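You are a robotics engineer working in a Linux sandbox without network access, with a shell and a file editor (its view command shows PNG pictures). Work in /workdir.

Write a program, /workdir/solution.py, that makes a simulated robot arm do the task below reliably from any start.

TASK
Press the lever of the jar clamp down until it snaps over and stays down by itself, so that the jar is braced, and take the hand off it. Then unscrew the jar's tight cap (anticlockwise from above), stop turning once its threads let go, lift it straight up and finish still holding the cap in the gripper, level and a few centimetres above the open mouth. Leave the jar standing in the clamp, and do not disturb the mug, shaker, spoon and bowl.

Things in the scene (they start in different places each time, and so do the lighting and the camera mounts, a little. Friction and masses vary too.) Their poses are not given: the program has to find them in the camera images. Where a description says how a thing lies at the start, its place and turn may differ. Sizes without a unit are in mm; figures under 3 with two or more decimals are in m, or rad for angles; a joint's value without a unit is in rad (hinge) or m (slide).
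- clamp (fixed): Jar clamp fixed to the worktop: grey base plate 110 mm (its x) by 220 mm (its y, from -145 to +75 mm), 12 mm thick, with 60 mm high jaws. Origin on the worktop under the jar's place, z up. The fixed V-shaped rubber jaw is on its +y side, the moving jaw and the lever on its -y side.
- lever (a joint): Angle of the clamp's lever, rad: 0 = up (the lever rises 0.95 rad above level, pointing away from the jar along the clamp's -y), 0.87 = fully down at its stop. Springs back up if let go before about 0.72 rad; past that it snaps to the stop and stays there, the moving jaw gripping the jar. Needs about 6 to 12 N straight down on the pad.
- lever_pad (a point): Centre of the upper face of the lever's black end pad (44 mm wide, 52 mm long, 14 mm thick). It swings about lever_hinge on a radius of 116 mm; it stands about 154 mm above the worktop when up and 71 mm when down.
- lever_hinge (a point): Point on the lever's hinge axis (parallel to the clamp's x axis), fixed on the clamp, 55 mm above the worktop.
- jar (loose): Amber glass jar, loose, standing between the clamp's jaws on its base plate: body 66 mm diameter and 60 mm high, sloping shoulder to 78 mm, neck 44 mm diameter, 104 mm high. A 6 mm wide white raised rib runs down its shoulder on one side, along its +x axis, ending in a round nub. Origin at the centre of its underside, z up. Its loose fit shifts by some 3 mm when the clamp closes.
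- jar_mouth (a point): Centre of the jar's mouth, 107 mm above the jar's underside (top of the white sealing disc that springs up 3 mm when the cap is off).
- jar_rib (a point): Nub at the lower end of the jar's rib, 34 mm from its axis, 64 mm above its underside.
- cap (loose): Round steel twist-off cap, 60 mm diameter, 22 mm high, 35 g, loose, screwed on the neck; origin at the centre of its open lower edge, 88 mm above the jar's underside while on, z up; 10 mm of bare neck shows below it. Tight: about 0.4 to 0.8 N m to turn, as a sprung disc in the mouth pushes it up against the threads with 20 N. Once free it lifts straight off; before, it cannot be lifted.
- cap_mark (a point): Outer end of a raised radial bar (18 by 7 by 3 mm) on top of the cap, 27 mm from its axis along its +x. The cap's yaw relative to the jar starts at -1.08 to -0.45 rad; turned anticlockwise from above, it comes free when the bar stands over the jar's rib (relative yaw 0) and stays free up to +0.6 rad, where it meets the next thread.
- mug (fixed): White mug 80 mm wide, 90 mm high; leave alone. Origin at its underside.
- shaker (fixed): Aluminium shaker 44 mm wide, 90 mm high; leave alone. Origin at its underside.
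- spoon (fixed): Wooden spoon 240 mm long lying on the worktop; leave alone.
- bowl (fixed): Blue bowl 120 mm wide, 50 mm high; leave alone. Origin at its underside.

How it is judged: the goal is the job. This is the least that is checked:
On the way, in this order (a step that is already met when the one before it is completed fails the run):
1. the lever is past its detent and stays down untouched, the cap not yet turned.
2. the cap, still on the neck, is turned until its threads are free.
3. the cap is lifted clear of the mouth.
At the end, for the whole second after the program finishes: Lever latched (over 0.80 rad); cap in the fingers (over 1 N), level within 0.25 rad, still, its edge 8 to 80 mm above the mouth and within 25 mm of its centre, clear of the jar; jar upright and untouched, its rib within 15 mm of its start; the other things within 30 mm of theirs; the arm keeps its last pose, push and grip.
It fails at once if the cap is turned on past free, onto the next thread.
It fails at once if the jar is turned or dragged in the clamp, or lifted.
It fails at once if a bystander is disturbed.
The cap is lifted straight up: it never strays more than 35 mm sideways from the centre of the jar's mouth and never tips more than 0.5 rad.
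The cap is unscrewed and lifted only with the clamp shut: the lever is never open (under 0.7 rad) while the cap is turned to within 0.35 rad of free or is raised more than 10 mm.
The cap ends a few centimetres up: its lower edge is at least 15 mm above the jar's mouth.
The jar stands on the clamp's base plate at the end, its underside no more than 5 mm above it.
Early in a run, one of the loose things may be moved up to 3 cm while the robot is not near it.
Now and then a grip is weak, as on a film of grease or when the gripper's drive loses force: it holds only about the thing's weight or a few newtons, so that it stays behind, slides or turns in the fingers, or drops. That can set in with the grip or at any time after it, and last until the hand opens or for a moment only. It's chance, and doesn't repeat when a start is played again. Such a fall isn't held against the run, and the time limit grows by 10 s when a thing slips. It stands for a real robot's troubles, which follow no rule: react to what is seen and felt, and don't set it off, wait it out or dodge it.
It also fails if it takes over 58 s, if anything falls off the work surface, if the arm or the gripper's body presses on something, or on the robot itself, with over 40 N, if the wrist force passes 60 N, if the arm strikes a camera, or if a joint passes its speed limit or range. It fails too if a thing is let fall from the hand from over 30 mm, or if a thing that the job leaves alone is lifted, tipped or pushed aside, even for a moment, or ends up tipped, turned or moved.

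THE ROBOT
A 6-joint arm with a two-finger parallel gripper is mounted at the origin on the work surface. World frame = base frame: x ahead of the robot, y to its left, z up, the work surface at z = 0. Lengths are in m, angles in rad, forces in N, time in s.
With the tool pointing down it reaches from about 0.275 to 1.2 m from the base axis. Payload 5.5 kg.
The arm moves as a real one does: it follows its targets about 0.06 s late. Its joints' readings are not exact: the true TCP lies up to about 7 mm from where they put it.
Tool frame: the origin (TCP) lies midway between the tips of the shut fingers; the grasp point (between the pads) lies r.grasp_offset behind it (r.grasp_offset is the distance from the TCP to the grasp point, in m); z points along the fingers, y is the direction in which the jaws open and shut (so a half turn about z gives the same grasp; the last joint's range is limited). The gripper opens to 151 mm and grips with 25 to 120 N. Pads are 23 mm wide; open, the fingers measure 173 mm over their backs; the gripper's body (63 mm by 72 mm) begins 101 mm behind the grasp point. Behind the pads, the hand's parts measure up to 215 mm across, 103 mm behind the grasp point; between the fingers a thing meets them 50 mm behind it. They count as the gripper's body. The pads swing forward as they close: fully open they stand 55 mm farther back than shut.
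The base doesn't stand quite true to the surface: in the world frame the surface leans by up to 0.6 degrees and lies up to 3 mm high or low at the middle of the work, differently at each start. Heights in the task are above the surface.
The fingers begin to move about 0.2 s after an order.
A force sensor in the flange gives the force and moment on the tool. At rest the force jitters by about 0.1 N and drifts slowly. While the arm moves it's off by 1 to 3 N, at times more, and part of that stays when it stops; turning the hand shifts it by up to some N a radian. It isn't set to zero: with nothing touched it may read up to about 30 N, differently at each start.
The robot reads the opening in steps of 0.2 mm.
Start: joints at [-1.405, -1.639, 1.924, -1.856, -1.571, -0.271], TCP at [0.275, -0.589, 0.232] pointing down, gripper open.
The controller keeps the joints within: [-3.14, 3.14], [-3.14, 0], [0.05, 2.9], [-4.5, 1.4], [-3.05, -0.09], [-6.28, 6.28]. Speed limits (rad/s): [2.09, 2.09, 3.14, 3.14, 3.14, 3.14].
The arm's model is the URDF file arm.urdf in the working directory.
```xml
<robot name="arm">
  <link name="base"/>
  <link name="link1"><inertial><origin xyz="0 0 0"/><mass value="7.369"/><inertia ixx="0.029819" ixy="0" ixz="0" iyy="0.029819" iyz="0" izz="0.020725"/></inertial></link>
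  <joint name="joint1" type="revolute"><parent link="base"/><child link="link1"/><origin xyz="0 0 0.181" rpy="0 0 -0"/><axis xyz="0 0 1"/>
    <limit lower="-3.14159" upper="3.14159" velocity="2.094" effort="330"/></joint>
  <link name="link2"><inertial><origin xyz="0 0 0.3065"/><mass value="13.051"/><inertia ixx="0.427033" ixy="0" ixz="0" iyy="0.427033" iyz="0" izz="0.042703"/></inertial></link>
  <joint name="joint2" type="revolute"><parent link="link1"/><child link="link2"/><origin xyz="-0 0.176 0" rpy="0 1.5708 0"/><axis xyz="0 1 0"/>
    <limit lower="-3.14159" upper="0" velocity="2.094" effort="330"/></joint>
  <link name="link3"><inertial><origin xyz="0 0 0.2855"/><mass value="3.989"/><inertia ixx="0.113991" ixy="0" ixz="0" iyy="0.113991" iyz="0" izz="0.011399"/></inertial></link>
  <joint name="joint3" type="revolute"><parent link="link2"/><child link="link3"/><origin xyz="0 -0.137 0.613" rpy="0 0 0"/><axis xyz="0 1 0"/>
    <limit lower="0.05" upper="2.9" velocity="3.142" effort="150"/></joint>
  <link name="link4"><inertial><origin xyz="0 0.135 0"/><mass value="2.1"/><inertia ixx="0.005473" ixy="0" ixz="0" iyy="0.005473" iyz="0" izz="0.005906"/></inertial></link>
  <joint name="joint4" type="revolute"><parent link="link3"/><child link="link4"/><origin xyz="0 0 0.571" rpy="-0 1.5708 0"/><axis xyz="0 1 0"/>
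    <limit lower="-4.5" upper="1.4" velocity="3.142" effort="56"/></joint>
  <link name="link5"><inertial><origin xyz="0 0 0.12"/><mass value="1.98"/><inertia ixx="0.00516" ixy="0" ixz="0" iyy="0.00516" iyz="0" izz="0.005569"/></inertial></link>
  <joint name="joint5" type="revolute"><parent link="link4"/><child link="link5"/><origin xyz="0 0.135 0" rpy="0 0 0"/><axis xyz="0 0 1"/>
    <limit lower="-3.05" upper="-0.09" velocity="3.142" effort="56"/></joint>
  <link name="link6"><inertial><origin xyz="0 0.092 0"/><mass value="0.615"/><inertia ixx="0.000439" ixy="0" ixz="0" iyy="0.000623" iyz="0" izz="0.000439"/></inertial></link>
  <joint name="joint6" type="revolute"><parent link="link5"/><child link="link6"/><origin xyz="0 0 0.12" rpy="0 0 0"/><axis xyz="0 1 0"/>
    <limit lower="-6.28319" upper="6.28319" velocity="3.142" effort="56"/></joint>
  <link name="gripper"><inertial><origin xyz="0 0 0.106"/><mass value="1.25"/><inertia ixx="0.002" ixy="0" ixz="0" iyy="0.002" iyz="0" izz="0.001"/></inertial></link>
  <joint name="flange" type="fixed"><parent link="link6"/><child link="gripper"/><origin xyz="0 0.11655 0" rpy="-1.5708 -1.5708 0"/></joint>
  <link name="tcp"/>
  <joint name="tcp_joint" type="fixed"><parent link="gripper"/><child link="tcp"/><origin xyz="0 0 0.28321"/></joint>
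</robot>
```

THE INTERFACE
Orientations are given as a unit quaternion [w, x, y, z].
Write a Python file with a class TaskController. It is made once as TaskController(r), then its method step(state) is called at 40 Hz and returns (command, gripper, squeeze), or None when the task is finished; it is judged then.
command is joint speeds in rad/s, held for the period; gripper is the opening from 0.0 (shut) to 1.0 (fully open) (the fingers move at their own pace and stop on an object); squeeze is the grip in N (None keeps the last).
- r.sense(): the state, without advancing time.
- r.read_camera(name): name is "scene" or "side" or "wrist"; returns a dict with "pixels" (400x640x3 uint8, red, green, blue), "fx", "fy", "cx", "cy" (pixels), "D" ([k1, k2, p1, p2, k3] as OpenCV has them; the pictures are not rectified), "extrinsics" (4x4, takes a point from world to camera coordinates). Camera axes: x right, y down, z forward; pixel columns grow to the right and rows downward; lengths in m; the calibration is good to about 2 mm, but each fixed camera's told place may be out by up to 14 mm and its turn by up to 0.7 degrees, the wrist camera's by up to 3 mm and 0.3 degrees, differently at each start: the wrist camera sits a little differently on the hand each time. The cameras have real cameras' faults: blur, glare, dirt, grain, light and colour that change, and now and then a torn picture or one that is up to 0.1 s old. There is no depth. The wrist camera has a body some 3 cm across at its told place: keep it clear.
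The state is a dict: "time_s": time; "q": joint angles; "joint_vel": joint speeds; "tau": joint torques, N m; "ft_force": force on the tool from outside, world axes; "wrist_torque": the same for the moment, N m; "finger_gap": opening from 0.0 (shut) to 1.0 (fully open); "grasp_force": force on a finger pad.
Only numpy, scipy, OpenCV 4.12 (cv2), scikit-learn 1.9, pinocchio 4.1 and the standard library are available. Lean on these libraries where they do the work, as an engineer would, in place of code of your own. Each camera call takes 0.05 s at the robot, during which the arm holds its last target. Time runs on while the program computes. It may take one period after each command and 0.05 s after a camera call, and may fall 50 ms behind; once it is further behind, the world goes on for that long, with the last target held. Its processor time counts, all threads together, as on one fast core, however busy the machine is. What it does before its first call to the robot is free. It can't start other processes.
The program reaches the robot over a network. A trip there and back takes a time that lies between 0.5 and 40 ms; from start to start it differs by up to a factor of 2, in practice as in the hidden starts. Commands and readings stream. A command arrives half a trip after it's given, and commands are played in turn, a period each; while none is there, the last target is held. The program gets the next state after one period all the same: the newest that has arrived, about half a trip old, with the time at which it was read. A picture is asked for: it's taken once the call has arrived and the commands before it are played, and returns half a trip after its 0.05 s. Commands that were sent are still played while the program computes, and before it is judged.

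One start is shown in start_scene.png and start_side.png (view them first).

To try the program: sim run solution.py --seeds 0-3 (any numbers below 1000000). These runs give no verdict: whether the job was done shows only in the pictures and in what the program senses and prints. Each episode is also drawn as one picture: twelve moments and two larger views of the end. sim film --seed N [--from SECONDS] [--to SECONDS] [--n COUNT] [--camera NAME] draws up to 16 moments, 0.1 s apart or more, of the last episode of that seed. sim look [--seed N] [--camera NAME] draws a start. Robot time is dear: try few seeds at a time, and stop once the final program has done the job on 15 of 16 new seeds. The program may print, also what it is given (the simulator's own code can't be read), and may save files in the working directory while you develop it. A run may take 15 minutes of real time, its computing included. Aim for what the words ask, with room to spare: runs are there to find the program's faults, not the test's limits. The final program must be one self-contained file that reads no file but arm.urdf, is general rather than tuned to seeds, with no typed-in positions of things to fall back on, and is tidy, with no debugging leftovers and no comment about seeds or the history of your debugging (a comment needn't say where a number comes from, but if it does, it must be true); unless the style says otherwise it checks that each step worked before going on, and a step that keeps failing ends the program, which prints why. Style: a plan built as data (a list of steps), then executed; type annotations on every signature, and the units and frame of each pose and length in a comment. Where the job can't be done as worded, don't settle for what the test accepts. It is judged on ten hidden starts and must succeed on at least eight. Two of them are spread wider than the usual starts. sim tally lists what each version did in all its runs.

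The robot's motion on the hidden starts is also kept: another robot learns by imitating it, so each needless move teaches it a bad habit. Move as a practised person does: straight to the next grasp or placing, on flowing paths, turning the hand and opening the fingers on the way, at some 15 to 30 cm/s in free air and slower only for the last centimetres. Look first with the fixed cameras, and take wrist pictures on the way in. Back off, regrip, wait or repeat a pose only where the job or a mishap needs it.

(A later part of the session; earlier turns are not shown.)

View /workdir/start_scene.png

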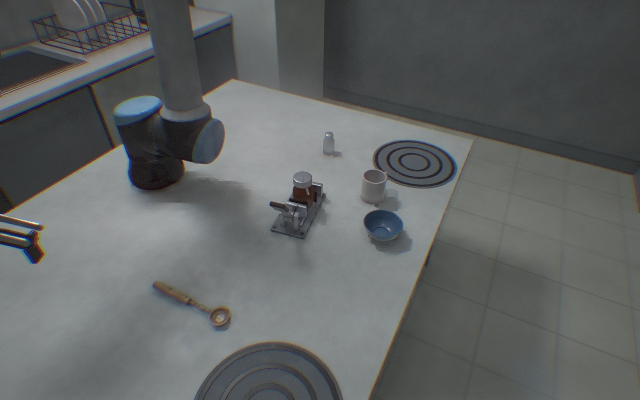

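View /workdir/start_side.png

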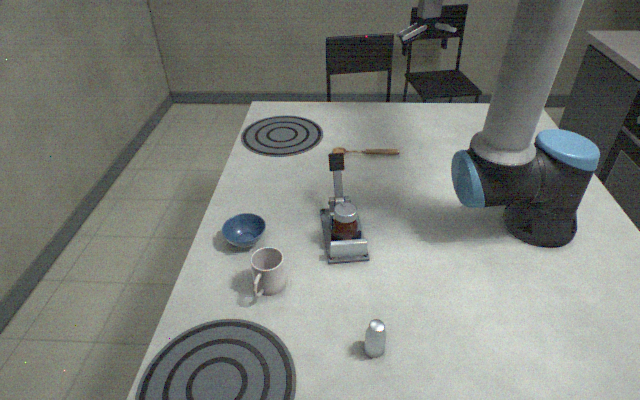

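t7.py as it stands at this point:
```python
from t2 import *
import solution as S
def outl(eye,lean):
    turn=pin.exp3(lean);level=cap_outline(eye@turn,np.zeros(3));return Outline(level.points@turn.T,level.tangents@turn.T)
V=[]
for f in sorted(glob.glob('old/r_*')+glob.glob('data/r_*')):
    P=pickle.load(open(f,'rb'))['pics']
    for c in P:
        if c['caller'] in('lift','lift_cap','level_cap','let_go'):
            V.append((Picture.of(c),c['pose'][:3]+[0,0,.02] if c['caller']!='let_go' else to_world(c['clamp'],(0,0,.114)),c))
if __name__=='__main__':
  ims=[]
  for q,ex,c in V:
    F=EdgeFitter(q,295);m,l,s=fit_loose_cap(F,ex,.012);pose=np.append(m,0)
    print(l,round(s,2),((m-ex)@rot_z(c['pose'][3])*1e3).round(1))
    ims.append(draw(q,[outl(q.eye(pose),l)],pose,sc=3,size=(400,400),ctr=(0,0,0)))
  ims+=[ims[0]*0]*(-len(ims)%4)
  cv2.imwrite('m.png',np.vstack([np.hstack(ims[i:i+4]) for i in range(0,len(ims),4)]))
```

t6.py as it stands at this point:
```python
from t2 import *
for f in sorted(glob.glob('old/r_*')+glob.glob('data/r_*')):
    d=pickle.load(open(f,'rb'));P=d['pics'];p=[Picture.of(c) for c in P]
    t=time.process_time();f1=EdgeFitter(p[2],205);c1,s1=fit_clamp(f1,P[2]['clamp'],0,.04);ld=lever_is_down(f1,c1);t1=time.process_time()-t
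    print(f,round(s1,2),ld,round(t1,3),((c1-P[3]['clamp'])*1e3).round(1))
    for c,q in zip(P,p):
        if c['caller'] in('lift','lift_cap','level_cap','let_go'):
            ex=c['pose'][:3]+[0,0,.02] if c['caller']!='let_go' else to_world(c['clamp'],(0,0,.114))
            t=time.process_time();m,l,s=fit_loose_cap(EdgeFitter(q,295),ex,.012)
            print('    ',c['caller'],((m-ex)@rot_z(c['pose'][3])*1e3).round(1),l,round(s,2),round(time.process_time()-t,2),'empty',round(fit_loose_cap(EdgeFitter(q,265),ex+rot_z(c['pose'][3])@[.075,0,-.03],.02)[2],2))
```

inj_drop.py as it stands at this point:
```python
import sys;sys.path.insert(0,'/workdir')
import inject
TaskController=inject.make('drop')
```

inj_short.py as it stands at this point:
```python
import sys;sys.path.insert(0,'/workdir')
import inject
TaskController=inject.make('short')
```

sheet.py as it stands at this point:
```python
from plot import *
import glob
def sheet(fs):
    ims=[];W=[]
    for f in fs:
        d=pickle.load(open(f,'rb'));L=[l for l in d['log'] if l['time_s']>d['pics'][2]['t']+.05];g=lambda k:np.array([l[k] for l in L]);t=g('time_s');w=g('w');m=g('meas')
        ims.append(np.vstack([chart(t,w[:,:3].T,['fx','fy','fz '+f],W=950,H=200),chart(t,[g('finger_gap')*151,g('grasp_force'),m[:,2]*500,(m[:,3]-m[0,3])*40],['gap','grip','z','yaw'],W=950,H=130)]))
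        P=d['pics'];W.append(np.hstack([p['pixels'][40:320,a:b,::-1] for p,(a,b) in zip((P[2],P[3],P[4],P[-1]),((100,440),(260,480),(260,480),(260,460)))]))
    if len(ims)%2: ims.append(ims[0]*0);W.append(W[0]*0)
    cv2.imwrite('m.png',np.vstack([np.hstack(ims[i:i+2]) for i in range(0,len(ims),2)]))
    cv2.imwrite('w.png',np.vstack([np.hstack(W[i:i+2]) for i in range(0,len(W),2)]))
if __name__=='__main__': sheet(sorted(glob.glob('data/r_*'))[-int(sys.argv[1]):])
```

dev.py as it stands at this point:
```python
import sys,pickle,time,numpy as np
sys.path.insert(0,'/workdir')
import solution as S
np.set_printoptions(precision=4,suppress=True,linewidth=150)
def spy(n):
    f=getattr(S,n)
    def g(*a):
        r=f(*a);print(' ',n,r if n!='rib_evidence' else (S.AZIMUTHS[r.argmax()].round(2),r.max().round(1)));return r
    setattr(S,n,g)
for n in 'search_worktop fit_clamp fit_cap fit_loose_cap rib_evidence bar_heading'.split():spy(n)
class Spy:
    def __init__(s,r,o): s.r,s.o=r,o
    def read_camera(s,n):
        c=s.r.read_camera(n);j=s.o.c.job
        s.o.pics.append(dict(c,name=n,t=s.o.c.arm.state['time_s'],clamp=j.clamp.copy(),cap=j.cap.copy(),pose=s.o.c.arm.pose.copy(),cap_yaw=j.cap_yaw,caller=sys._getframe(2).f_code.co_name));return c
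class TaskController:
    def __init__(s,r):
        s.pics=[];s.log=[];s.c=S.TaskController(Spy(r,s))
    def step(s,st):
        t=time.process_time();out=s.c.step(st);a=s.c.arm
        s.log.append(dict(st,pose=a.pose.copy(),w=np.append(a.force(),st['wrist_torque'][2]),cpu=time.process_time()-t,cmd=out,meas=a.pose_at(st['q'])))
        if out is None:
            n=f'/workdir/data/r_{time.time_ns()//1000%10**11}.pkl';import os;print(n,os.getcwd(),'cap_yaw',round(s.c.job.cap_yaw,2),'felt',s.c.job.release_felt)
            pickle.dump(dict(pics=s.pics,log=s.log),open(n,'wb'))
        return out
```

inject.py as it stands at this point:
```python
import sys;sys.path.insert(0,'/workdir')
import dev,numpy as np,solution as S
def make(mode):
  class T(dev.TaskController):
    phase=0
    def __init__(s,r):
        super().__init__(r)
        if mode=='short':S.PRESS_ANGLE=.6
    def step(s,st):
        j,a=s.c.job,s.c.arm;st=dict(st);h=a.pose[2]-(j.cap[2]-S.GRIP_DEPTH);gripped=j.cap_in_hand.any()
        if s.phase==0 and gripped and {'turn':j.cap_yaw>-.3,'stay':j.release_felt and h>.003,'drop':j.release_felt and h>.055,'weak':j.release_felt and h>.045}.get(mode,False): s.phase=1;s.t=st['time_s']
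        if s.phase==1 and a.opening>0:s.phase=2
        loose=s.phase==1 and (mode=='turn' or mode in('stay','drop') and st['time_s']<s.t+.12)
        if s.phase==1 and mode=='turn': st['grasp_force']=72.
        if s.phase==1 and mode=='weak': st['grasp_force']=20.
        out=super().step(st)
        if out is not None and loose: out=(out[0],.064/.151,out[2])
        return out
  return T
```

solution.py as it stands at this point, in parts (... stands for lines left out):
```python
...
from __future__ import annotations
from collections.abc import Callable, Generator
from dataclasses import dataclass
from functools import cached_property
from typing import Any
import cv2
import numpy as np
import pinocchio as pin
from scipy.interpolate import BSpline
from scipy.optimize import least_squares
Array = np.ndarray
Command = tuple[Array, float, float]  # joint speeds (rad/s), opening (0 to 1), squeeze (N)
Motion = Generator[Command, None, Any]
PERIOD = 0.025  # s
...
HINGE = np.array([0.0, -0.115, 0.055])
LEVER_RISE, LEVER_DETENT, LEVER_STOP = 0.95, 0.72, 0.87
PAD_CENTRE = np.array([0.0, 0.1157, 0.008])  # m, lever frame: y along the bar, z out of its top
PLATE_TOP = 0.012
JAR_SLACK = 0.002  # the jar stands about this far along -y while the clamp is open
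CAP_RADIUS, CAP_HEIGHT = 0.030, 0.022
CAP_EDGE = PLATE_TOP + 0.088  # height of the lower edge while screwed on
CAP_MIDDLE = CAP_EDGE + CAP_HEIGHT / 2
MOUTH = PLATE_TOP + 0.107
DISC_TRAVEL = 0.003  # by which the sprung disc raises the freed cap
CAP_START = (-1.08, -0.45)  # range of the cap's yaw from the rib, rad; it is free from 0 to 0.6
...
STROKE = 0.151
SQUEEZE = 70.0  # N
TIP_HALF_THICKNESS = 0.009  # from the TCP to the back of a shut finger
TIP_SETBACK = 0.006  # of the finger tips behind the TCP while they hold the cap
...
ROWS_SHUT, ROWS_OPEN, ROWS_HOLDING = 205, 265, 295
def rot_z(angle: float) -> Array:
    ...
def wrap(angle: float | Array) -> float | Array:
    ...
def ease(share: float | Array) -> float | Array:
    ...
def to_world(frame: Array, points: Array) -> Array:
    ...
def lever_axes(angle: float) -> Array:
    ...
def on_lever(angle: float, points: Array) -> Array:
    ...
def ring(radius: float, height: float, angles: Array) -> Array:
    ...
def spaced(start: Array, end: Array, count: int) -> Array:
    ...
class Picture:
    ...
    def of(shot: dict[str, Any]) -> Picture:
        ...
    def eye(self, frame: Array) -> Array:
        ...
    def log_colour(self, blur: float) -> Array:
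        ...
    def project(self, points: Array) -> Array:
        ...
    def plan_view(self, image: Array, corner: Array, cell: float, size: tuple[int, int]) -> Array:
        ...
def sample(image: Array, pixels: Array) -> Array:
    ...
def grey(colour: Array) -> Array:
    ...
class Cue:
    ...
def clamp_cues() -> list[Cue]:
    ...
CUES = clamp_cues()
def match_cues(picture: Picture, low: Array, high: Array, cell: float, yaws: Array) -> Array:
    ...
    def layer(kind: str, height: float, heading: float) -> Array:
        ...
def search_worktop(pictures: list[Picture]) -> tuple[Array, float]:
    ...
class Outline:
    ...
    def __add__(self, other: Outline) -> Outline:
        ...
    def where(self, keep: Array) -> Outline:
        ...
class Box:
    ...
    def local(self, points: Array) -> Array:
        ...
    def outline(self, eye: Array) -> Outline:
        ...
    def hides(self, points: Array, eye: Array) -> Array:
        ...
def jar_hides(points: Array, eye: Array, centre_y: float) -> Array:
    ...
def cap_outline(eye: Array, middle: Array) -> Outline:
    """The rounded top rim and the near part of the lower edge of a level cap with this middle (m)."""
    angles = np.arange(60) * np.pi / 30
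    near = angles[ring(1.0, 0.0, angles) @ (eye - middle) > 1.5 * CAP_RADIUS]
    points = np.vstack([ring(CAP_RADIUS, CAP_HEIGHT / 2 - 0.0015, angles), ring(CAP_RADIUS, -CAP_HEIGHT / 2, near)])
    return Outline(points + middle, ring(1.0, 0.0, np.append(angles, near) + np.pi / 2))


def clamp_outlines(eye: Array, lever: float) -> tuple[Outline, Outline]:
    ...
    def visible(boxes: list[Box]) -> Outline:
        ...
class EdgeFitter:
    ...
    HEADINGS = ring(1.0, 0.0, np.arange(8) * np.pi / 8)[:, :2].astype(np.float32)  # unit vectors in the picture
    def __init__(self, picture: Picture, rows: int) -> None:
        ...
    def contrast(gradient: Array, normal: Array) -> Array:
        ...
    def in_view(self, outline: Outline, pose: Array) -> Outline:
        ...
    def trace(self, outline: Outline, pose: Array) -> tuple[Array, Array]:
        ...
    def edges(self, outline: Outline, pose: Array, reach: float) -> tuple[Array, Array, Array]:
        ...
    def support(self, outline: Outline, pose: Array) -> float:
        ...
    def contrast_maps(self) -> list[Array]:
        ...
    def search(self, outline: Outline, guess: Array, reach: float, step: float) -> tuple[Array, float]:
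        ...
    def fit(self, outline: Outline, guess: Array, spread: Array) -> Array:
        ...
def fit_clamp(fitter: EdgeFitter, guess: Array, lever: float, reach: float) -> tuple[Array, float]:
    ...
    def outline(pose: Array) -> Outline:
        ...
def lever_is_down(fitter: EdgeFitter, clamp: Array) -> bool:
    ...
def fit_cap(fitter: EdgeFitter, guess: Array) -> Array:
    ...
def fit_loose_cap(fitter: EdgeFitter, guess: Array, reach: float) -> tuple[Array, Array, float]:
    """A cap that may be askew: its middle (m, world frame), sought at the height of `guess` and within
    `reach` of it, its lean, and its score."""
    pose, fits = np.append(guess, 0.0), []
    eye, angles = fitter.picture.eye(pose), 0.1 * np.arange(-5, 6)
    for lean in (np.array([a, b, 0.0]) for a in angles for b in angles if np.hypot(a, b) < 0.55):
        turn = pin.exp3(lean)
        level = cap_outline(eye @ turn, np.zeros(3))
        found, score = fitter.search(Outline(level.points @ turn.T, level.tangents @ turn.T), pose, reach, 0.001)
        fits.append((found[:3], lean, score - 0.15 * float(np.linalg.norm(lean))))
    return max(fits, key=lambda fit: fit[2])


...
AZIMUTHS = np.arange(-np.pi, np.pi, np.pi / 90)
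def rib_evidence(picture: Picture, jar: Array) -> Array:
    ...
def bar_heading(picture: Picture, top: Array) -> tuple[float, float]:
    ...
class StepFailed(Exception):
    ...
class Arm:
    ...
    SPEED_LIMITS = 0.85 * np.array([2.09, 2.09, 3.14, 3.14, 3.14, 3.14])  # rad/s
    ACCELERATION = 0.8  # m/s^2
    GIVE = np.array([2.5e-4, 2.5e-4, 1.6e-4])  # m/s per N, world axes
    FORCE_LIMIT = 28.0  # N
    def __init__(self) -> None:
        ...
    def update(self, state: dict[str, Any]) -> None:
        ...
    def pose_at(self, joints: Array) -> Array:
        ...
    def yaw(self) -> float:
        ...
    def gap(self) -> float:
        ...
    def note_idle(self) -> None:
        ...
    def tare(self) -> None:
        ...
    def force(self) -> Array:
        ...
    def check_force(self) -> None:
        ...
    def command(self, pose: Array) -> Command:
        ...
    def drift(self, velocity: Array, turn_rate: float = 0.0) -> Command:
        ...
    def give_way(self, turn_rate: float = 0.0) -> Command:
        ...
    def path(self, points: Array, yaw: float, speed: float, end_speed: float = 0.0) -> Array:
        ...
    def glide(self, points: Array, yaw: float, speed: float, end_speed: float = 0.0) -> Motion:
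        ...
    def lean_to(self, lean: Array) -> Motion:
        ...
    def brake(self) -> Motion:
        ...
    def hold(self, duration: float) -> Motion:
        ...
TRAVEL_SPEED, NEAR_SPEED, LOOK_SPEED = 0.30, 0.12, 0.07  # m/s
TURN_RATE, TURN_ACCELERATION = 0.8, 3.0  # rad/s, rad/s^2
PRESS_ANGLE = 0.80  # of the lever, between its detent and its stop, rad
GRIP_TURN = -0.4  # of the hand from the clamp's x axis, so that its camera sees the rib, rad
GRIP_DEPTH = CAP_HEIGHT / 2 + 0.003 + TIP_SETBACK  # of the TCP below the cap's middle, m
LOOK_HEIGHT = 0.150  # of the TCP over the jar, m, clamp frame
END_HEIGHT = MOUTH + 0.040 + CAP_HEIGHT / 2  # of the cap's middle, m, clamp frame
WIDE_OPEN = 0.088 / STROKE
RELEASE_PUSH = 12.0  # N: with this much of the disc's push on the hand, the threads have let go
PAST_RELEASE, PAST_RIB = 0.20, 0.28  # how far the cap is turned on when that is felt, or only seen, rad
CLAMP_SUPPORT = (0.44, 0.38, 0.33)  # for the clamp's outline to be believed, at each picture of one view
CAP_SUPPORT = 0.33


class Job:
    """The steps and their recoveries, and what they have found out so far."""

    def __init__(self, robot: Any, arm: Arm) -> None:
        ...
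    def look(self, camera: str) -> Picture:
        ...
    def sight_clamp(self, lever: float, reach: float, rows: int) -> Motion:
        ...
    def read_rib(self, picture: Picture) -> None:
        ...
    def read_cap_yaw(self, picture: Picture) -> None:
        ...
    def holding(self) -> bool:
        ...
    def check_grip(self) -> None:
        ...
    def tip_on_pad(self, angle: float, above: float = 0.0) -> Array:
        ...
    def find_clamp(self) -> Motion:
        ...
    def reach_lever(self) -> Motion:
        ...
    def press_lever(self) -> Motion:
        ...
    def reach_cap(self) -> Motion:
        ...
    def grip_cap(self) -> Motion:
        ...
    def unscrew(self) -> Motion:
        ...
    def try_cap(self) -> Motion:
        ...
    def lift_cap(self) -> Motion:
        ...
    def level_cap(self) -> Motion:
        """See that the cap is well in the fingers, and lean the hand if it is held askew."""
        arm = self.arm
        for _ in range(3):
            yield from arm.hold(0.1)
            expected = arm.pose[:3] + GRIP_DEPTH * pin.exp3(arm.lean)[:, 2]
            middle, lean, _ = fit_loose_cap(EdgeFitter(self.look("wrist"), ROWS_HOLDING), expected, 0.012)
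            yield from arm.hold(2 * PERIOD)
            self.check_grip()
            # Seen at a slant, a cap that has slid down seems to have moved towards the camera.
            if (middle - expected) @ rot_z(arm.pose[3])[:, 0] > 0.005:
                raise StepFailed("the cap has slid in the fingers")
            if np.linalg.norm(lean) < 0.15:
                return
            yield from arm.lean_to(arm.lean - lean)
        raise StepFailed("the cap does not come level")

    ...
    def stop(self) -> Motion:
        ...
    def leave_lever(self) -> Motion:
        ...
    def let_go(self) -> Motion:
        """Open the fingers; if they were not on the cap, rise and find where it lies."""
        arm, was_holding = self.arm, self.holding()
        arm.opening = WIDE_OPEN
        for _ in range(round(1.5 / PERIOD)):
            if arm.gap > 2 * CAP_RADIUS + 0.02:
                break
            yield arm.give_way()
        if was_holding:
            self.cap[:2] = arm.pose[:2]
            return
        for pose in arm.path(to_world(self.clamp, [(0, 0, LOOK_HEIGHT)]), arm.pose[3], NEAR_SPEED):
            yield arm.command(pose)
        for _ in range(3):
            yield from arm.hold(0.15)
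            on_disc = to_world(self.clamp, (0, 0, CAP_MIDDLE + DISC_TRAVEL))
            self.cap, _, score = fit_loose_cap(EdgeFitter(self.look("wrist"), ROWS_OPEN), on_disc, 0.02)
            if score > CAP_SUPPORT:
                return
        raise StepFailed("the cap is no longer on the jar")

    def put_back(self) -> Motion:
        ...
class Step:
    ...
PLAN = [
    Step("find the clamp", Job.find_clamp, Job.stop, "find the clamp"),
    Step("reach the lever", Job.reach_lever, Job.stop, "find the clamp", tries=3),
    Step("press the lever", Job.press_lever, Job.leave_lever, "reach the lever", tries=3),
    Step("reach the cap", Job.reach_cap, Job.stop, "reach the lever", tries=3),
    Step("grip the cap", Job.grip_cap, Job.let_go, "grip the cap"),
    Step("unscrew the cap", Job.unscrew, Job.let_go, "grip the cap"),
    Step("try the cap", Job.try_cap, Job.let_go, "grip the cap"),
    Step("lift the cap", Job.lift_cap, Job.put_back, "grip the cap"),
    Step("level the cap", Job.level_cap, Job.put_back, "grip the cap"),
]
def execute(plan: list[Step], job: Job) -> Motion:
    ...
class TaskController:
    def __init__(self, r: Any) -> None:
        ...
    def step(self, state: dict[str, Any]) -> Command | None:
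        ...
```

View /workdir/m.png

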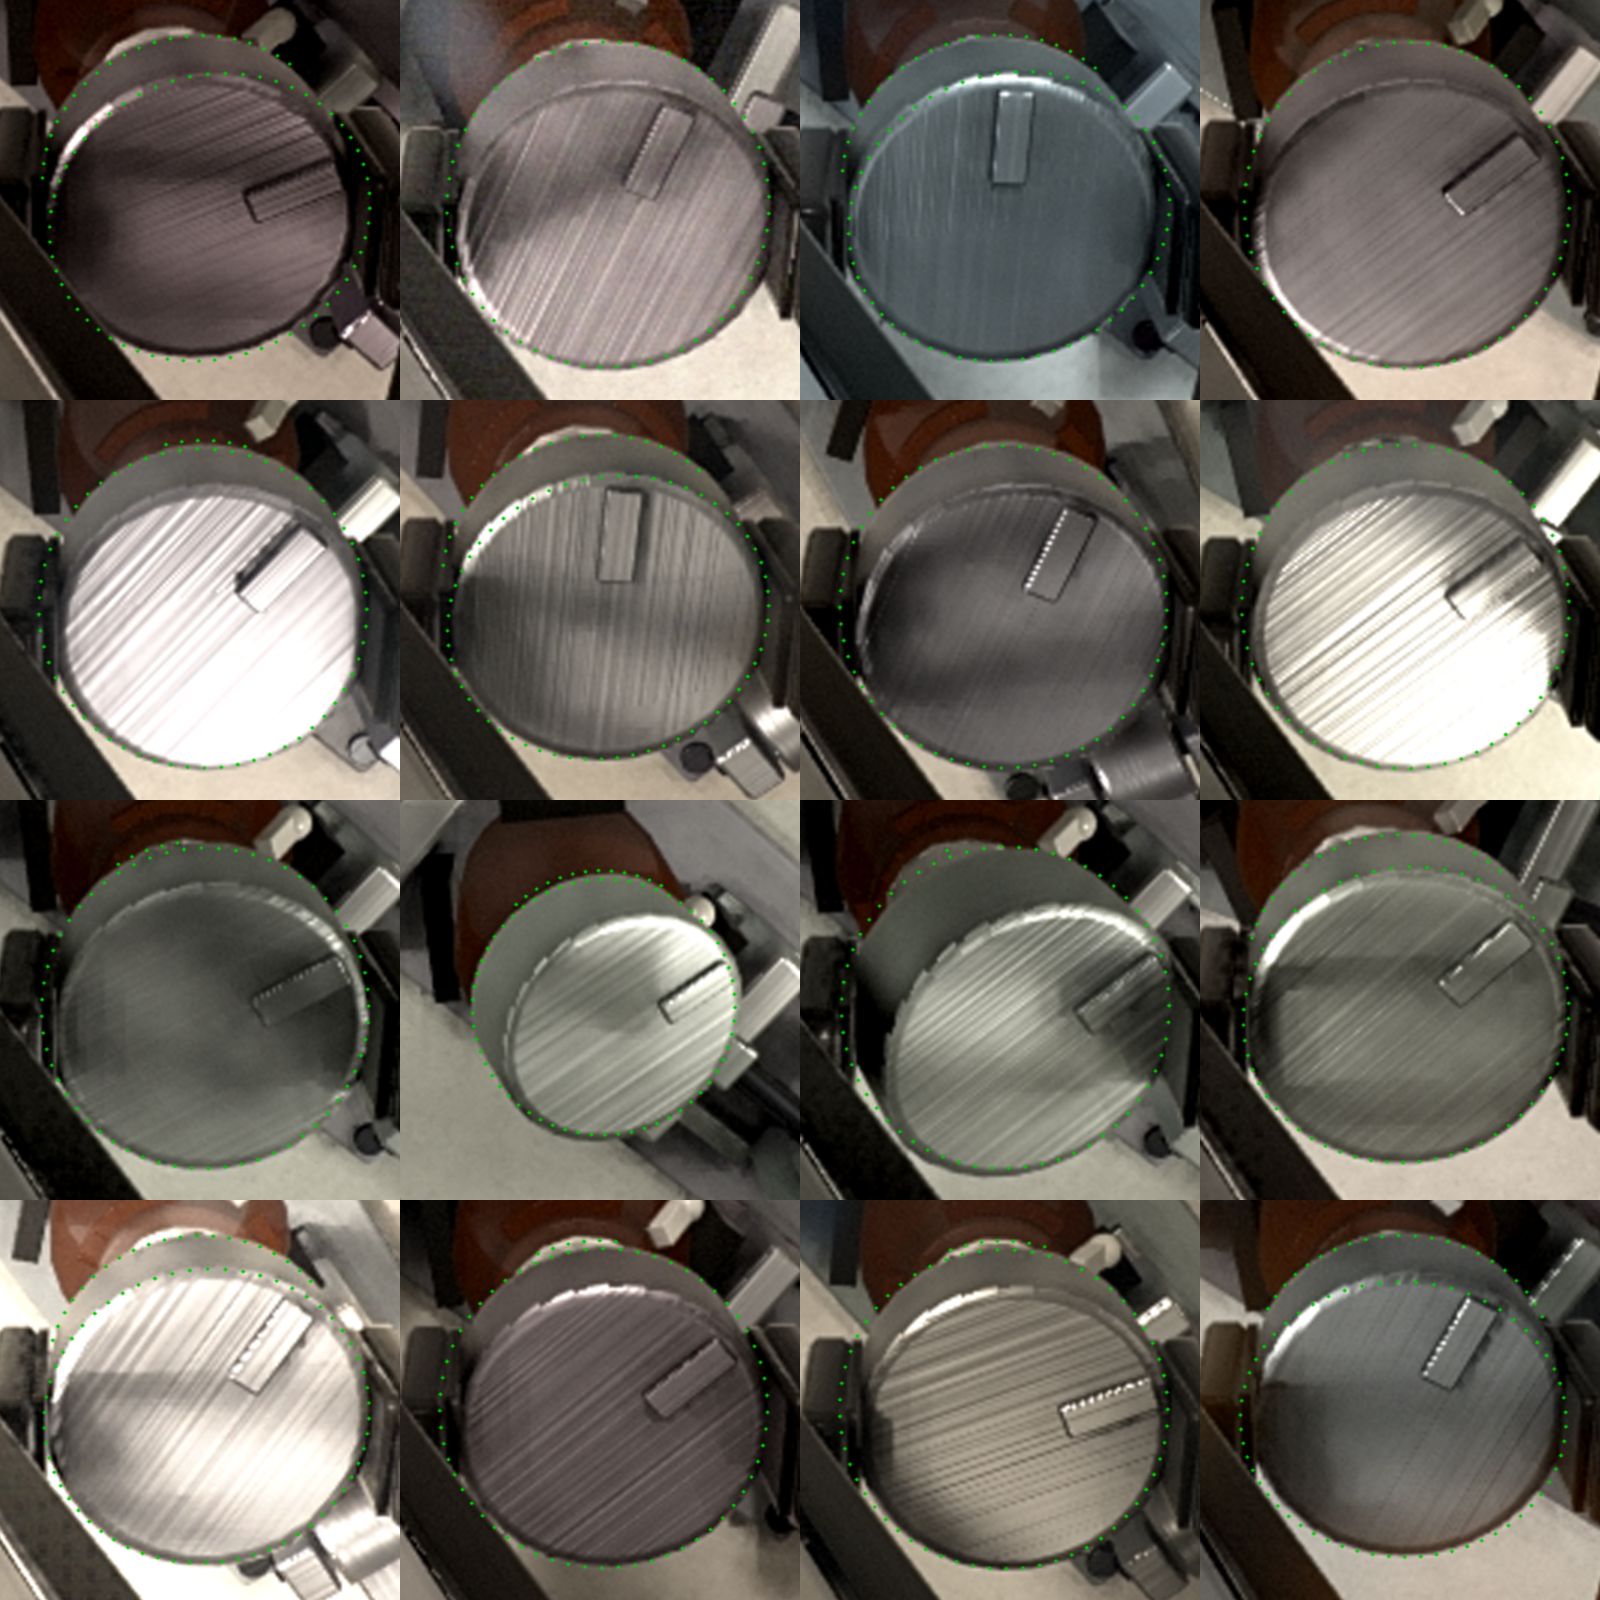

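```bash
cd /workdir; cat > t8.py <<'E'
from t7 import *
def co(eye,r,zt,rl=.030,n=60):
    a=np.arange(n)*2*np.pi/n;near=a[ring(1.,0,a)@eye>1.5*.03]
    return Outline(np.vstack([ring(r,zt,a),ring(rl,-.011,near)]),ring(1.,0,np.append(a,near)+np.pi/2))
Fs=[EdgeFitter(q,295) for q,_,_ in V]
def run(r,zt,dz,step=.0007):
    R=[]
    for F,(q,ex,c) in zip(Fs,V):
        pose=np.append(ex+[0,0,dz],0);eye=q.eye(pose);A=.1*np.arange(-5,6);fits=[]
        for l in (np.array([a,b,0.]) for a in A for b in A if np.hypot(a,b)<.55):
            T=pin.exp3(l);o=co(eye@T,r,zt);o=Outline(o.points@T.T,o.tangents@T.T);p,s=F.search(o,pose,.008,step)
            fits.append((l[0],l[1],s,len(o.points),((p[:3]-ex)@rot_z(c['pose'][3]))[0]))
        R.append(np.array(fits))
    return R
for r,zt,dz in[(.03,.0095,0),(.029,.0105,0),(.029,.0105,-.003),(.0285,.011,0),(.0285,.011,-.003),(.0295,.010,-.003)]:
    R=run(r,zt,dz)
    for b in(.1,.3):
        o=[];mg=[]
        for f in R:
            sc=(f[:,2]-b)*f[:,3]/80;t=np.hypot(f[:,0],f[:,1]);o.append(t[sc.argmax()]);mg.append(sc[t>.15].max()-sc[t<.15].max())
        print(r,zt,dz,b,np.round(o,1),np.round(np.array(mg)*100).astype(int))
E
OMP_NUM_THREADS=1 python t8.py
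```

```text
0.03 0.0095 0 0.1 [0.1 0.1 0.2 0.1 0.2 0.1 0.1 0.1 0.1 0.4 0.4 0.  0.  0.2 0.2 0.1] [ 0 -3  1  0  6 -5 -1 -2 -2 11  9 -3 -4  2  1 -3]
0.03 0.0095 0 0.3 [0.1 0.1 0.2 0.1 0.2 0.1 0.1 0.1 0.1 0.4 0.4 0.  0.  0.2 0.2 0.1] [-1 -1  0 -1  5 -6 -1 -2 -2  8  9 -3 -3  1  1 -3]
0.029 0.0105 0 0.1 [0.1 0.  0.  0.1 0.1 0.  0.1 0.1 0.  0.4 0.3 0.  0.  0.1 0.1 0.1] [-2 -4 -1 -4 -1 -7 -5 -8 -9 16 13 -5 -6 -1 -2 -7]
0.029 0.0105 0 0.3 [0.1 0.  0.  0.1 0.1 0.  0.1 0.1 0.  0.4 0.3 0.  0.  0.1 0.1 0.1] [-2 -5 -1 -4 -2 -7 -5 -8 -9 16 13 -6 -6 -2 -2 -6]
0.029 0.0105 -0.003 0.1 [0.1 0.  0.  0.1 0.1 0.  0.  0.1 0.  0.4 0.3 0.  0.  0.1 0.1 0.1] [ -6  -6  -3  -7  -5  -8  -8 -10  -8  15  13  -6  -6  -3  -4  -5]
0.029 0.0105 -0.003 0.3 [0.1 0.  0.  0.1 0.1 0.  0.  0.1 0.  0.4 0.3 0.  0.  0.1 0.1 0. ] [ -6  -6  -4  -6  -5  -9  -8 -10  -9  14  13  -7  -6  -3  -4  -5]
0.0285 0.011 0 0.1 [0.1 0.  0.  0.1 0.1 0.1 0.1 0.1 0.  0.4 0.3 0.1 0.1 0.1 0.1 0. ] [-6 -8 -3 -6 -3 -8 -6 -9 -8 16 14 -4 -7 -3 -4 -5]
0.0285 0.011 0 0.3 [0.1 0.  0.  0.1 0.1 0.  0.  0.1 0.  0.4 0.3 0.  0.1 0.1 0.1 0. ] [-6 -8 -3 -6 -3 -7 -6 -9 -8 16 13 -4 -7 -4 -4 -5]
0.0285 0.011 -0.003 0.1 [0.1 0.  0.  0.  0.1 0.1 0.  0.1 0.1 0.3 0.3 0.1 0.1 0.1 0.1 0.1] [ -6 -10  -6  -6  -7  -8  -9  -8  -6  15  14  -3  -6  -3  -5  -4]
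0.0285 0.011 -0.003 0.3 [0.1 0.  0.  0.  0.1 0.1 0.  0.1 0.1 0.3 0.3 0.1 0.1 0.1 0.1 0.1] [-6 -9 -6 -6 -7 -7 -8 -8 -5 15 13 -3 -7 -4 -5 -4]
0.0295 0.01 -0.003 0.1 [0.1 0.1 0.1 0.1 0.1 0.1 0.1 0.1 0.  0.3 0.3 0.  0.1 0.1 0.1 0.1] [-1 -6 -4 -4 -2 -6 -4 -7 -5 14  9 -6 -7 -1 -2 -5]
0.0295 0.01 -0.003 0.3 [0.  0.1 0.1 0.1 0.1 0.  0.1 0.1 0.  0.3 0.3 0.  0.1 0.1 0.1 0.1] [-1 -6 -4 -4 -2 -6 -4 -7 -5 12  9 -6 -7 -1 -3 -5]
```

```bash
cd /workdir; python - <<'E'
s=open('solution.py').read()
def rep(a,b):
    global s
    assert s.count(a)==1,a
    s=s.replace(a,b)
rep("    points = np.vstack([ring(CAP_RADIUS, CAP_HEIGHT / 2 - 0.0015, angles), ring(CAP_RADIUS, -CAP_HEIGHT / 2, near)])",
"    points = np.vstack([ring(CAP_RADIUS - 0.0013, CAP_HEIGHT / 2 - 0.0003, angles),\n                        ring(CAP_RADIUS, -CAP_HEIGHT / 2, near)])")
rep('''        found, score = fitter.search(Outline(level.points @ turn.T, level.tangents @ turn.T), pose, reach, 0.001)
        fits.append((found[:3], lean, score - 0.15 * float(np.linalg.norm(lean))))
''','''        found, score = fitter.search(Outline(level.points @ turn.T, level.tangents @ turn.T), pose, reach, 0.0008)
        # A cap seen face on has a single outline, so what counts is the length of edge accounted for.
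        fits.append((found[:3], lean, score * len(level.points) / 80 - 0.1 * float(np.linalg.norm(lean))))
''')
rep("CAP_SUPPORT = 0.33","CAP_SCORE = 0.5  # for a fallen cap to count as found")
rep("score > CAP_SUPPORT","score > CAP_SCORE")
rep("expected, 0.012)","expected, 0.0104)")
open('solution.py','w').write(s)
E
cat >> t6.py <<'E'
E=[]
for f in sorted(glob.glob('old/r_*')+glob.glob('data/r_*')):
    d=pickle.load(open(f,'rb'));P=d['pics']
    if P[4]['caller']!='grip_cap':continue
    F=EdgeFitter(Picture.of(P[3]),265);c,s=fit_clamp(F,P[3]['clamp'],.87,.016);cap=fit_cap(F,to_world(c,(0,0,CAP_MIDDLE)))
    l=[l for l in d['log'] if l['time_s']>P[4]['t']+1][0]
    E.append(np.r_[(cap-l['meas'][:3])@rot_z(P[4]['pose'][3])*1e3,(cap-to_world(c,(0,0,CAP_MIDDLE)))@rot_z(c[3])*1e3,s])
print(np.round(E,2),np.mean(E,0))
E
OMP_NUM_THREADS=1 python t6.py
```

```text
data/r_22429632589.pkl 0.7 False 0.058 [ 0.1  0.  -0.1 -0.7]
     lift_cap [-1.1 -2.2  0. ] [ 0.  -0.1  0. ] 0.79 0.1 empty 0.41
data/r_22429717436.pkl 0.59 False 0.043 [-0.   0.   0.1  0.1]
     lift_cap [-1.2 -2.2  0. ] [0. 0. 0.] 0.76 0.1 empty 0.36
data/r_22430529148.pkl 0.7 False 0.046 [ 0.4 -0.1  0.3 -2. ]
     lift_cap [ 0.7 -0.3  0. ] [0. 0. 0.] 0.78 0.1 empty 0.28
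data/r_22431919558.pkl 0.66 False 0.044 [ 0.1 -0.1  0.2 -0.8]
     lift_cap [ 0.1 -1.1  0. ] [0.1 0.  0. ] 0.79 0.09 empty 0.39
data/r_22442753519.pkl 0.68 False 0.043 [ 0.1 -0.2 -0.2 -1.8]
     lift_cap [ 0.1 -1.1  0. ] [0.1 0.  0. ] 0.78 0.1 empty 0.37
data/r_22443912432.pkl 0.58 False 0.045 [ 0.7 -0.   1.  -1.6]
     lift_cap [ 0.1 -2.3  0. ] [0. 0. 0.] 0.8 0.1 empty 0.33
data/r_22498230318.pkl 0.65 False 0.042 [ 0.8 -0.8  0.4 -9. ]
     lift_cap [-2.1  1.2  0. ] [0. 0. 0.] 0.77 0.09 empty 0.32
data/r_22518591690.pkl 0.65 False 0.041 [-0.1 -0.  -0.3 -0.5]
     lift_cap [-0.4 -2.5  0. ] [ 0.  -0.1  0. ] 0.75 0.09 empty 0.4
data/r_22550251606.pkl 0.67 False 0.042 [-0.2  0.2 -1.1 -0.3]
     lift_cap [ 0.4 -1.   0. ] [0. 0. 0.] 0.79 0.09 empty 0.32
     let_go [-1.3 -5.5  0. ] [0.4 0.  0. ] 0.81 0.09 empty 0.34
     lift_cap [-0.6 -1.5  0. ] [ 0.3 -0.1  0. ] 0.71 0.09 empty 0.33
data/r_22571678590.pkl 0.68 False 0.042 [ 0.7 -0.3  1.  -3.4]
     lift_cap [ 1.7 -3.2  0. ] [0. 0. 0.] 0.75 0.1 empty 0.39
data/r_22587481829.pkl 0.69 False 0.043 [ 0.  -0.1 -0.2 -0.5]
old/r_22118192466.pkl 0.52 False 0.044 [ 1.  -0.7  0.9 -0.2]
     lift [-0.9 -1.3  0. ] [0. 0. 0.] 0.74 0.1 empty 0.3
old/r_22151621190.pkl 0.69 False 0.043 [ 0.2  0.   0.4 -1.6]
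     lift [-1.2 -1.1  0. ] [0. 0. 0.] 0.76 0.09 empty 0.33
old/r_22151825184.pkl 0.65 False 0.042 [-0.1  0.   0.1  3.5]
     lift [-0.4 -1.7  0. ] [0. 0. 0.] 0.77 0.09 empty 0.34
old/r_22152737704.pkl 0.66 False 0.044 [-0.   0.  -0.1  3.7]
     lift [-0.1  0.8  0. ] [0. 0. 0.] 0.8 0.09 empty 0.36
[[-0.13 -1.25 19.6  -0.03 -0.43  0.04  0.7 ]
 [-0.54 -2.13 19.07  0.21 -0.53  0.01  0.63]
 [ 0.4   0.02 20.65 -0.2  -0.03  0.04  0.69]
 [ 0.06 -0.7  19.33  1.05  0.04 -0.13  0.64]
 [ 0.46 -0.05 20.67  0.24  0.29  0.1   0.65]
 [ 0.55 -1.26 19.75  0.32  0.71  0.17  0.63]
 [ 0.19  0.44 19.49  0.59 -0.07 -0.02  0.68]
 [ 0.08 -0.85 19.71 -0.02  0.81  0.03  0.67]
 [ 0.77 -0.22 20.52 -0.08  0.16  0.39  0.67]
 [-0.35 -1.75 20.   -0.33 -0.19  0.21  0.66]
 [ 0.79 -0.55 19.65  0.61 -0.49  0.04  0.54]
 [-2.19 -0.11 17.81 -0.38  0.11  0.19  0.68]
 [-1.32 -0.45 18.88 -0.24  0.18  0.22  0.69]
 [-0.93  0.47 19.76 -0.34 -0.12  0.03  0.7 ]] [-0.1555 -0.5998 19.635   0.1     0.032   0.0942  0.66  ]
```

```bash
cd /workdir; sed -i "s/gripped=j.cap_in_hand.any()/gripped=j.rib is not None/; s/if mode=='short':S.PRESS_ANGLE=.6/if mode=='short':s.c.job.press_angle=.66/" inject.py; sim run inj_drop.py --seeds 12-14 | grep -v -e rib_ev -e search_w -e fit_clamp;  sim run inj_short.py --seeds 15 | grep -v -e rib_ev -e search_w; python sheet.py 4
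```

View /workdir/m.png

View /workdir/w.png

```text
seed 12: ran (13.74 s, 0.32 s of it while the program computed)
  peaks (forces smoothed over 0.04 s; joint_speed as a share of its limit): {'wrist_N': 19.99, 'joint_speed': 0.35}
  printed:
      fit_cap [0.5338 0.1656 0.1106]
      bar_heading (1.53588974175501, 134.13743591308594)
      fit_loose_cap (array([0.5336, 0.1649, 0.1693]), array([0., 0., 0.]), 0.7964990854263305)
    8.6 s, level the cap: the grip is weak (0 N); trying again
      fit_loose_cap (array([0.5346, 0.1661, 0.1133]), array([0., 0., 0.]), 0.7784503102302551)
      bar_heading (2.6179938779914944, 10.188220977783203)
      fit_loose_cap (array([0.5345, 0.1653, 0.1693]), array([0., 0., 0.]), 0.7956121087074279)
    Done: the lever is down and the cap is held above the mouth.
    /workdir/data/r_22759793808.pkl /workdir cap_yaw 0.34 felt False
seed 13: ran (15.09 s, 0.33 s of it while the program computed)
  peaks (forces smoothed over 0.04 s; joint_speed as a share of its limit): {'wrist_N': 20.34, 'joint_speed': 0.32}
  printed:
      fit_cap [0.5987 0.1723 0.1142]
      bar_heading (1.4835298641951802, 442.56365966796875)
      fit_loose_cap (array([0.6004, 0.1708, 0.1732]), array([0., 0., 0.]), 0.7785135388374329)
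    8.5 s, level the cap: the grip is weak (0 N); trying again
      fit_loose_cap (array([0.5935, 0.1682, 0.1172]), array([ 0.3, -0.4,  0. ]), 0.8234640061855316)
      bar_heading (2.111848394913139, 13.101606369018555)
      bar_heading (2.426007660272118, 12.881993293762207)
      fit_loose_cap (array([0.5927, 0.1633, 0.1732]), array([ 0. , -0.3,  0. ]), 0.6615172755718232)
      fit_loose_cap (array([0.5986, 0.1641, 0.1723]), array([0., 0., 0.]), 0.6284322738647461)
    Done: the lever is down and the cap is held above the mouth.
    /workdir/data/r_22763836740.pkl /workdir cap_yaw 0.38 felt False
seed 14: ran (14.08 s, 0.33 s of it while the program computed)
  peaks (forces smoothed over 0.04 s; joint_speed as a share of its limit): {'wrist_N': 20.83, 'joint_speed': 0.31}
  printed:
      fit_cap [0.531  0.1316 0.11  ]
      bar_heading (2.6354471705114375, 71.49400329589844)
      fit_loose_cap (array([0.5325, 0.1304, 0.1689]), array([0., 0., 0.]), 0.7557296276092529)
    9.0 s, level the cap: the grip is weak (0 N); trying again
      fit_loose_cap (array([0.5328, 0.1308, 0.1129]), array([0., 0., 0.]), 0.7105490505695343)
      bar_heading (0.767944870877505, 41.164268493652344)
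      fit_loose_cap (array([0.5341, 0.1301, 0.1689]), array([0., 0., 0.]), 0.7544457495212555)
    Done: the lever is down and the cap is held above the mouth.
    /workdir/data/r_22758914715.pkl /workdir cap_yaw 0.25 felt False
seed 12 drawn, picture: /workdir/pics/film_31_12.png
seed 13 drawn, picture: /workdir/pics/film_31_13.png
seed 14 drawn, picture: /workdir/pics/film_31_14.png
3 run
seed 15: ran (13.58 s, 0.09 s of it while the program computed)
  peaks (forces smoothed over 0.04 s; joint_speed as a share of its limit): {'wrist_N': 10.88, 'joint_speed': 0.38}
  printed:
      fit_clamp (array([ 0.5127,  0.1541, -0.0026, -0.2841]), 0.7009398982542581)
      fit_clamp (array([ 0.5139,  0.1548, -0.0039, -0.303 ]), 0.5566398079772373)
    5.0 s, reach the cap: the lever has sprung back up; trying again
      fit_clamp (array([ 0.5128,  0.1543, -0.0011, -0.2795]), 0.680729285000961)
      fit_clamp (array([ 0.5141,  0.1546, -0.0043, -0.2896]), 0.5709487457521132)
    8.5 s, reach the cap: the lever has sprung back up; trying again
      fit_clamp (array([ 0.5129,  0.1543, -0.0007, -0.2804]), 0.6844627596550537)
      fit_clamp (array([ 0.5141,  0.1547, -0.0043, -0.2891]), 0.5743531575210595)
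    Giving up, could not reach the cap: the lever has sprung back up.
    /workdir/data/r_22777115957.pkl /workdir cap_yaw -0.77 felt False
seed 15 drawn, picture: /workdir/pics/film_32_15.png
1 run
```

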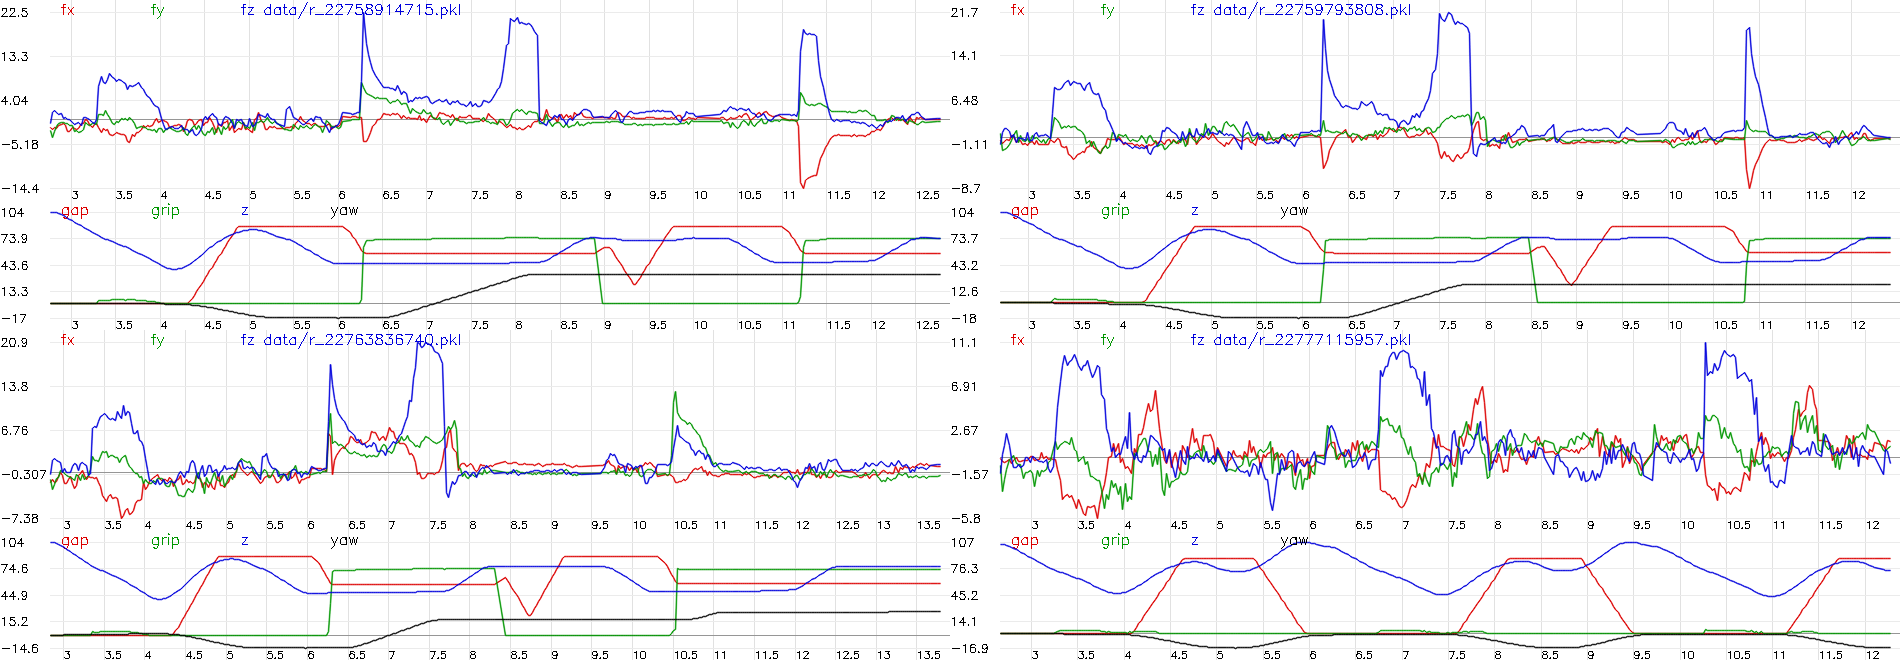

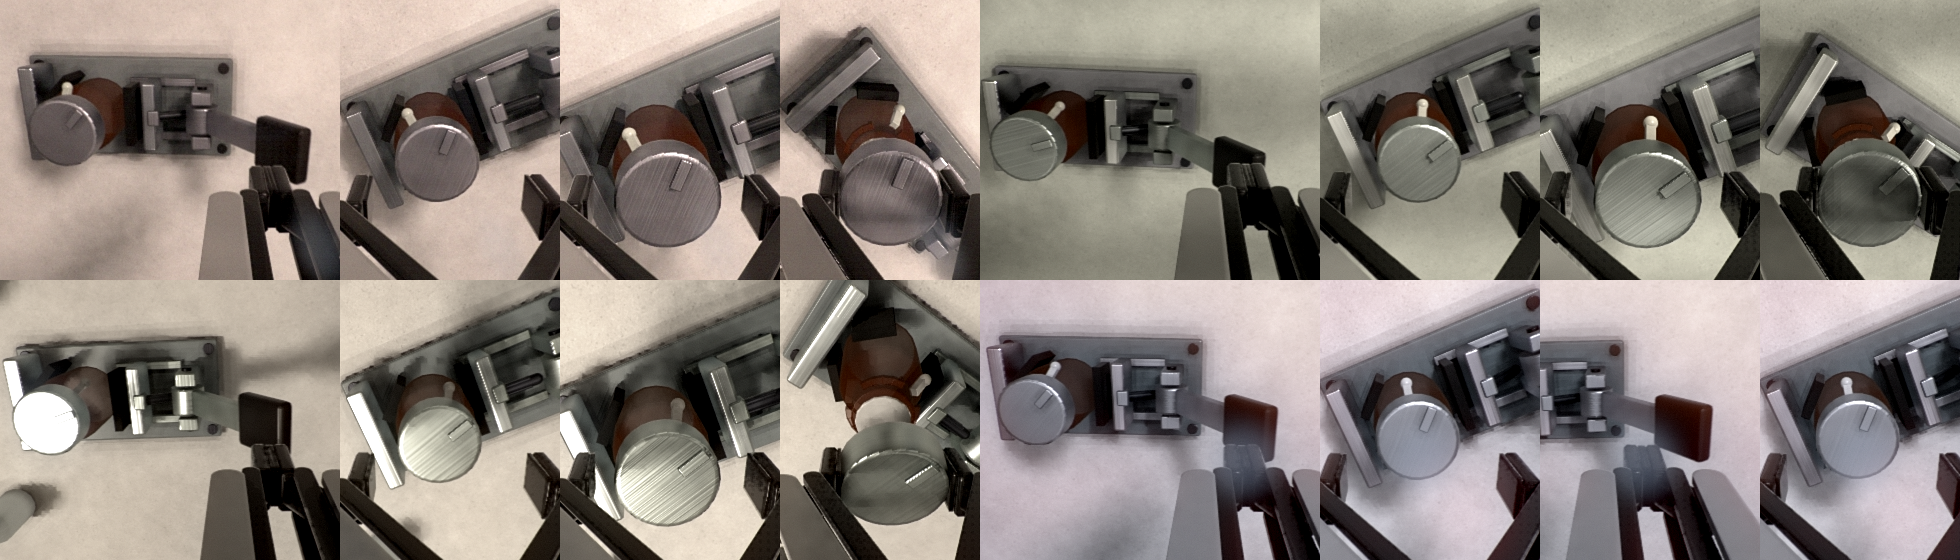

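```bash
cd /workdir; cat > probe2.py <<'E'
import sys;sys.path.insert(0,'/workdir')
import dev,numpy as np,solution as S
def press(j):
    a=j.arm;a.tare();out=[]
    arc=[j.tip_on_pad(0.,.03),*map(j.tip_on_pad,np.linspace(0,.62,6))]
    for p in a.path(arc,j.clamp[3],.12): yield a.command(p)
    for ang in np.arange(.62,1.0,.003):
        z=a.pose_at(a.state['q'])[2]-j.clamp[2];n=.95+np.arctan2(.008,.1157)-np.arcsin((z-.055)/.116)
        out.append((n,a.force()[2]))
        if ang>.78 and a.force()[2]>9:break
        yield a.command(np.append(j.tip_on_pad(ang),j.clamp[3]))
    print(' '.join(f'{n:.3f}:{f:.1f}' for n,f in out[::3]+out[-1:]))
S.PLAN[2:]=[S.Step('p',press,S.Job.stop,'p')]
TaskController=dev.TaskController
E
sim run probe2.py --seeds 15-18 | grep -v -e search_w; ls -t data/r_* | head -4 | xargs rm
```

```text
seed 15: ran (7.67 s, 0.12 s of it while the program computed)
  peaks (forces smoothed over 0.04 s; joint_speed as a share of its limit): {'wrist_N': 30.99, 'joint_speed': 0.33}
  printed:
      fit_clamp (array([ 0.5127,  0.1541, -0.0023, -0.2843]), 0.6991936562775463)
    0.600:2.4 0.617:3.8 0.624:4.1 0.633:3.8 0.642:3.0 0.651:2.9 0.660:2.5 0.669:2.1 0.679:2.4 0.688:1.8 0.697:0.9 0.707:0.3 0.716:-0.1 0.725:-0.3 0.735:-0.3 0.744:-0.1 0.753:0.2 0.762:0.4 0.771:-0.2 0.780:-0.3 0.789:-0.5 0.798:-0.2 0.807:0.1 0.816:-0.1 0.825:-0.6 0.834:0.1 0.843:-0.3 0.852:-0.7 0.861:-0.7 0.870:-0.6 0.879:-0.1 0.888:0.1 0.897:0.2 0.906:0.5 0.911:12.5
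    Done: the lever is down and the cap is held above the mouth.
    /workdir/data/r_22798595170.pkl /workdir cap_yaw -0.77 felt False
seed 16: ran (7.13 s, 0.13 s of it while the program computed)
  peaks (forces smoothed over 0.04 s; joint_speed as a share of its limit): {'wrist_N': 26.65, 'joint_speed': 0.25}
  printed:
      fit_clamp (array([ 0.587 , -0.0044,  0.0002,  0.2413]), 0.6820036387602986)
    0.602:1.0 0.620:1.8 0.627:1.9 0.635:1.6 0.644:1.1 0.653:0.2 0.662:-0.4 0.671:-0.5 0.681:-0.3 0.690:-0.5 0.699:-0.7 0.708:-0.5 0.717:-0.7 0.726:-0.7 0.735:-0.7 0.744:-0.6 0.753:-1.0 0.762:-1.1 0.771:-0.9 0.780:-1.2 0.789:-0.4 0.798:-0.3 0.807:-0.6 0.816:-0.3 0.825:-0.3 0.834:-0.6 0.843:-0.6 0.852:-0.4 0.861:-0.6 0.868:13.2 0.868:13.2
    Done: the lever is down and the cap is held above the mouth.
    /workdir/data/r_22799680222.pkl /workdir cap_yaw -0.77 felt False
seed 17: ran (7.33 s, 0.14 s of it while the program computed)
  peaks (forces smoothed over 0.04 s; joint_speed as a share of its limit): {'wrist_N': 25.99, 'joint_speed': 0.28}
  printed:
      fit_clamp (array([ 0.4891,  0.0654, -0.0004,  0.2184]), 0.701382969995001)
    0.602:3.9 0.618:4.7 0.625:4.3 0.634:4.3 0.642:3.4 0.652:3.5 0.661:2.5 0.670:2.3 0.680:2.2 0.689:2.1 0.699:1.7 0.708:1.7 0.718:1.0 0.727:0.5 0.736:0.4 0.745:0.6 0.754:0.4 0.763:0.4 0.772:0.7 0.781:0.5 0.790:1.1 0.799:0.6 0.808:0.6 0.817:0.5 0.826:1.3 0.835:1.0 0.844:0.7 0.853:1.0 0.862:1.0 0.871:0.5 0.880:0.6 0.889:0.9 0.898:7.0 0.900:14.3
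    Done: the lever is down and the cap is held above the mouth.
    /workdir/data/r_22799541892.pkl /workdir cap_yaw -0.77 felt False
seed 18: ran (7.82 s, 0.15 s of it while the program computed)
  peaks (forces smoothed over 0.04 s; joint_speed as a share of its limit): {'wrist_N': 29.54, 'joint_speed': 0.35}
  printed:
      fit_clamp (array([ 0.4849,  0.2297,  0.0003, -0.1493]), 0.6290144621045309)
    0.600:3.6 0.617:3.6 0.624:3.4 0.633:4.1 0.642:3.5 0.651:2.9 0.660:2.1 0.670:2.0 0.679:1.6 0.688:0.8 0.698:0.9 0.707:0.4 0.717:-0.1 0.726:-0.3 0.735:-0.1 0.744:-0.2 0.753:-0.0 0.762:-0.0 0.771:-0.5 0.780:0.1 0.789:-0.3 0.798:-0.1 0.807:-0.5 0.816:0.1 0.825:-0.2 0.834:0.1 0.843:-0.1 0.852:-0.1 0.861:-0.6 0.870:-0.3 0.879:-0.1 0.888:0.3 0.896:12.0 0.896:12.0
    Done: the lever is down and the cap is held above the mouth.
    /workdir/data/r_22799689700.pkl /workdir cap_yaw -0.77 felt False
seed 15 drawn, picture: /workdir/pics/film_36_15.png
seed 16 drawn, picture: /workdir/pics/film_36_16.png
seed 17 drawn, picture: /workdir/pics/film_36_17.png
seed 18 drawn, picture: /workdir/pics/film_36_18.png
4 run
```

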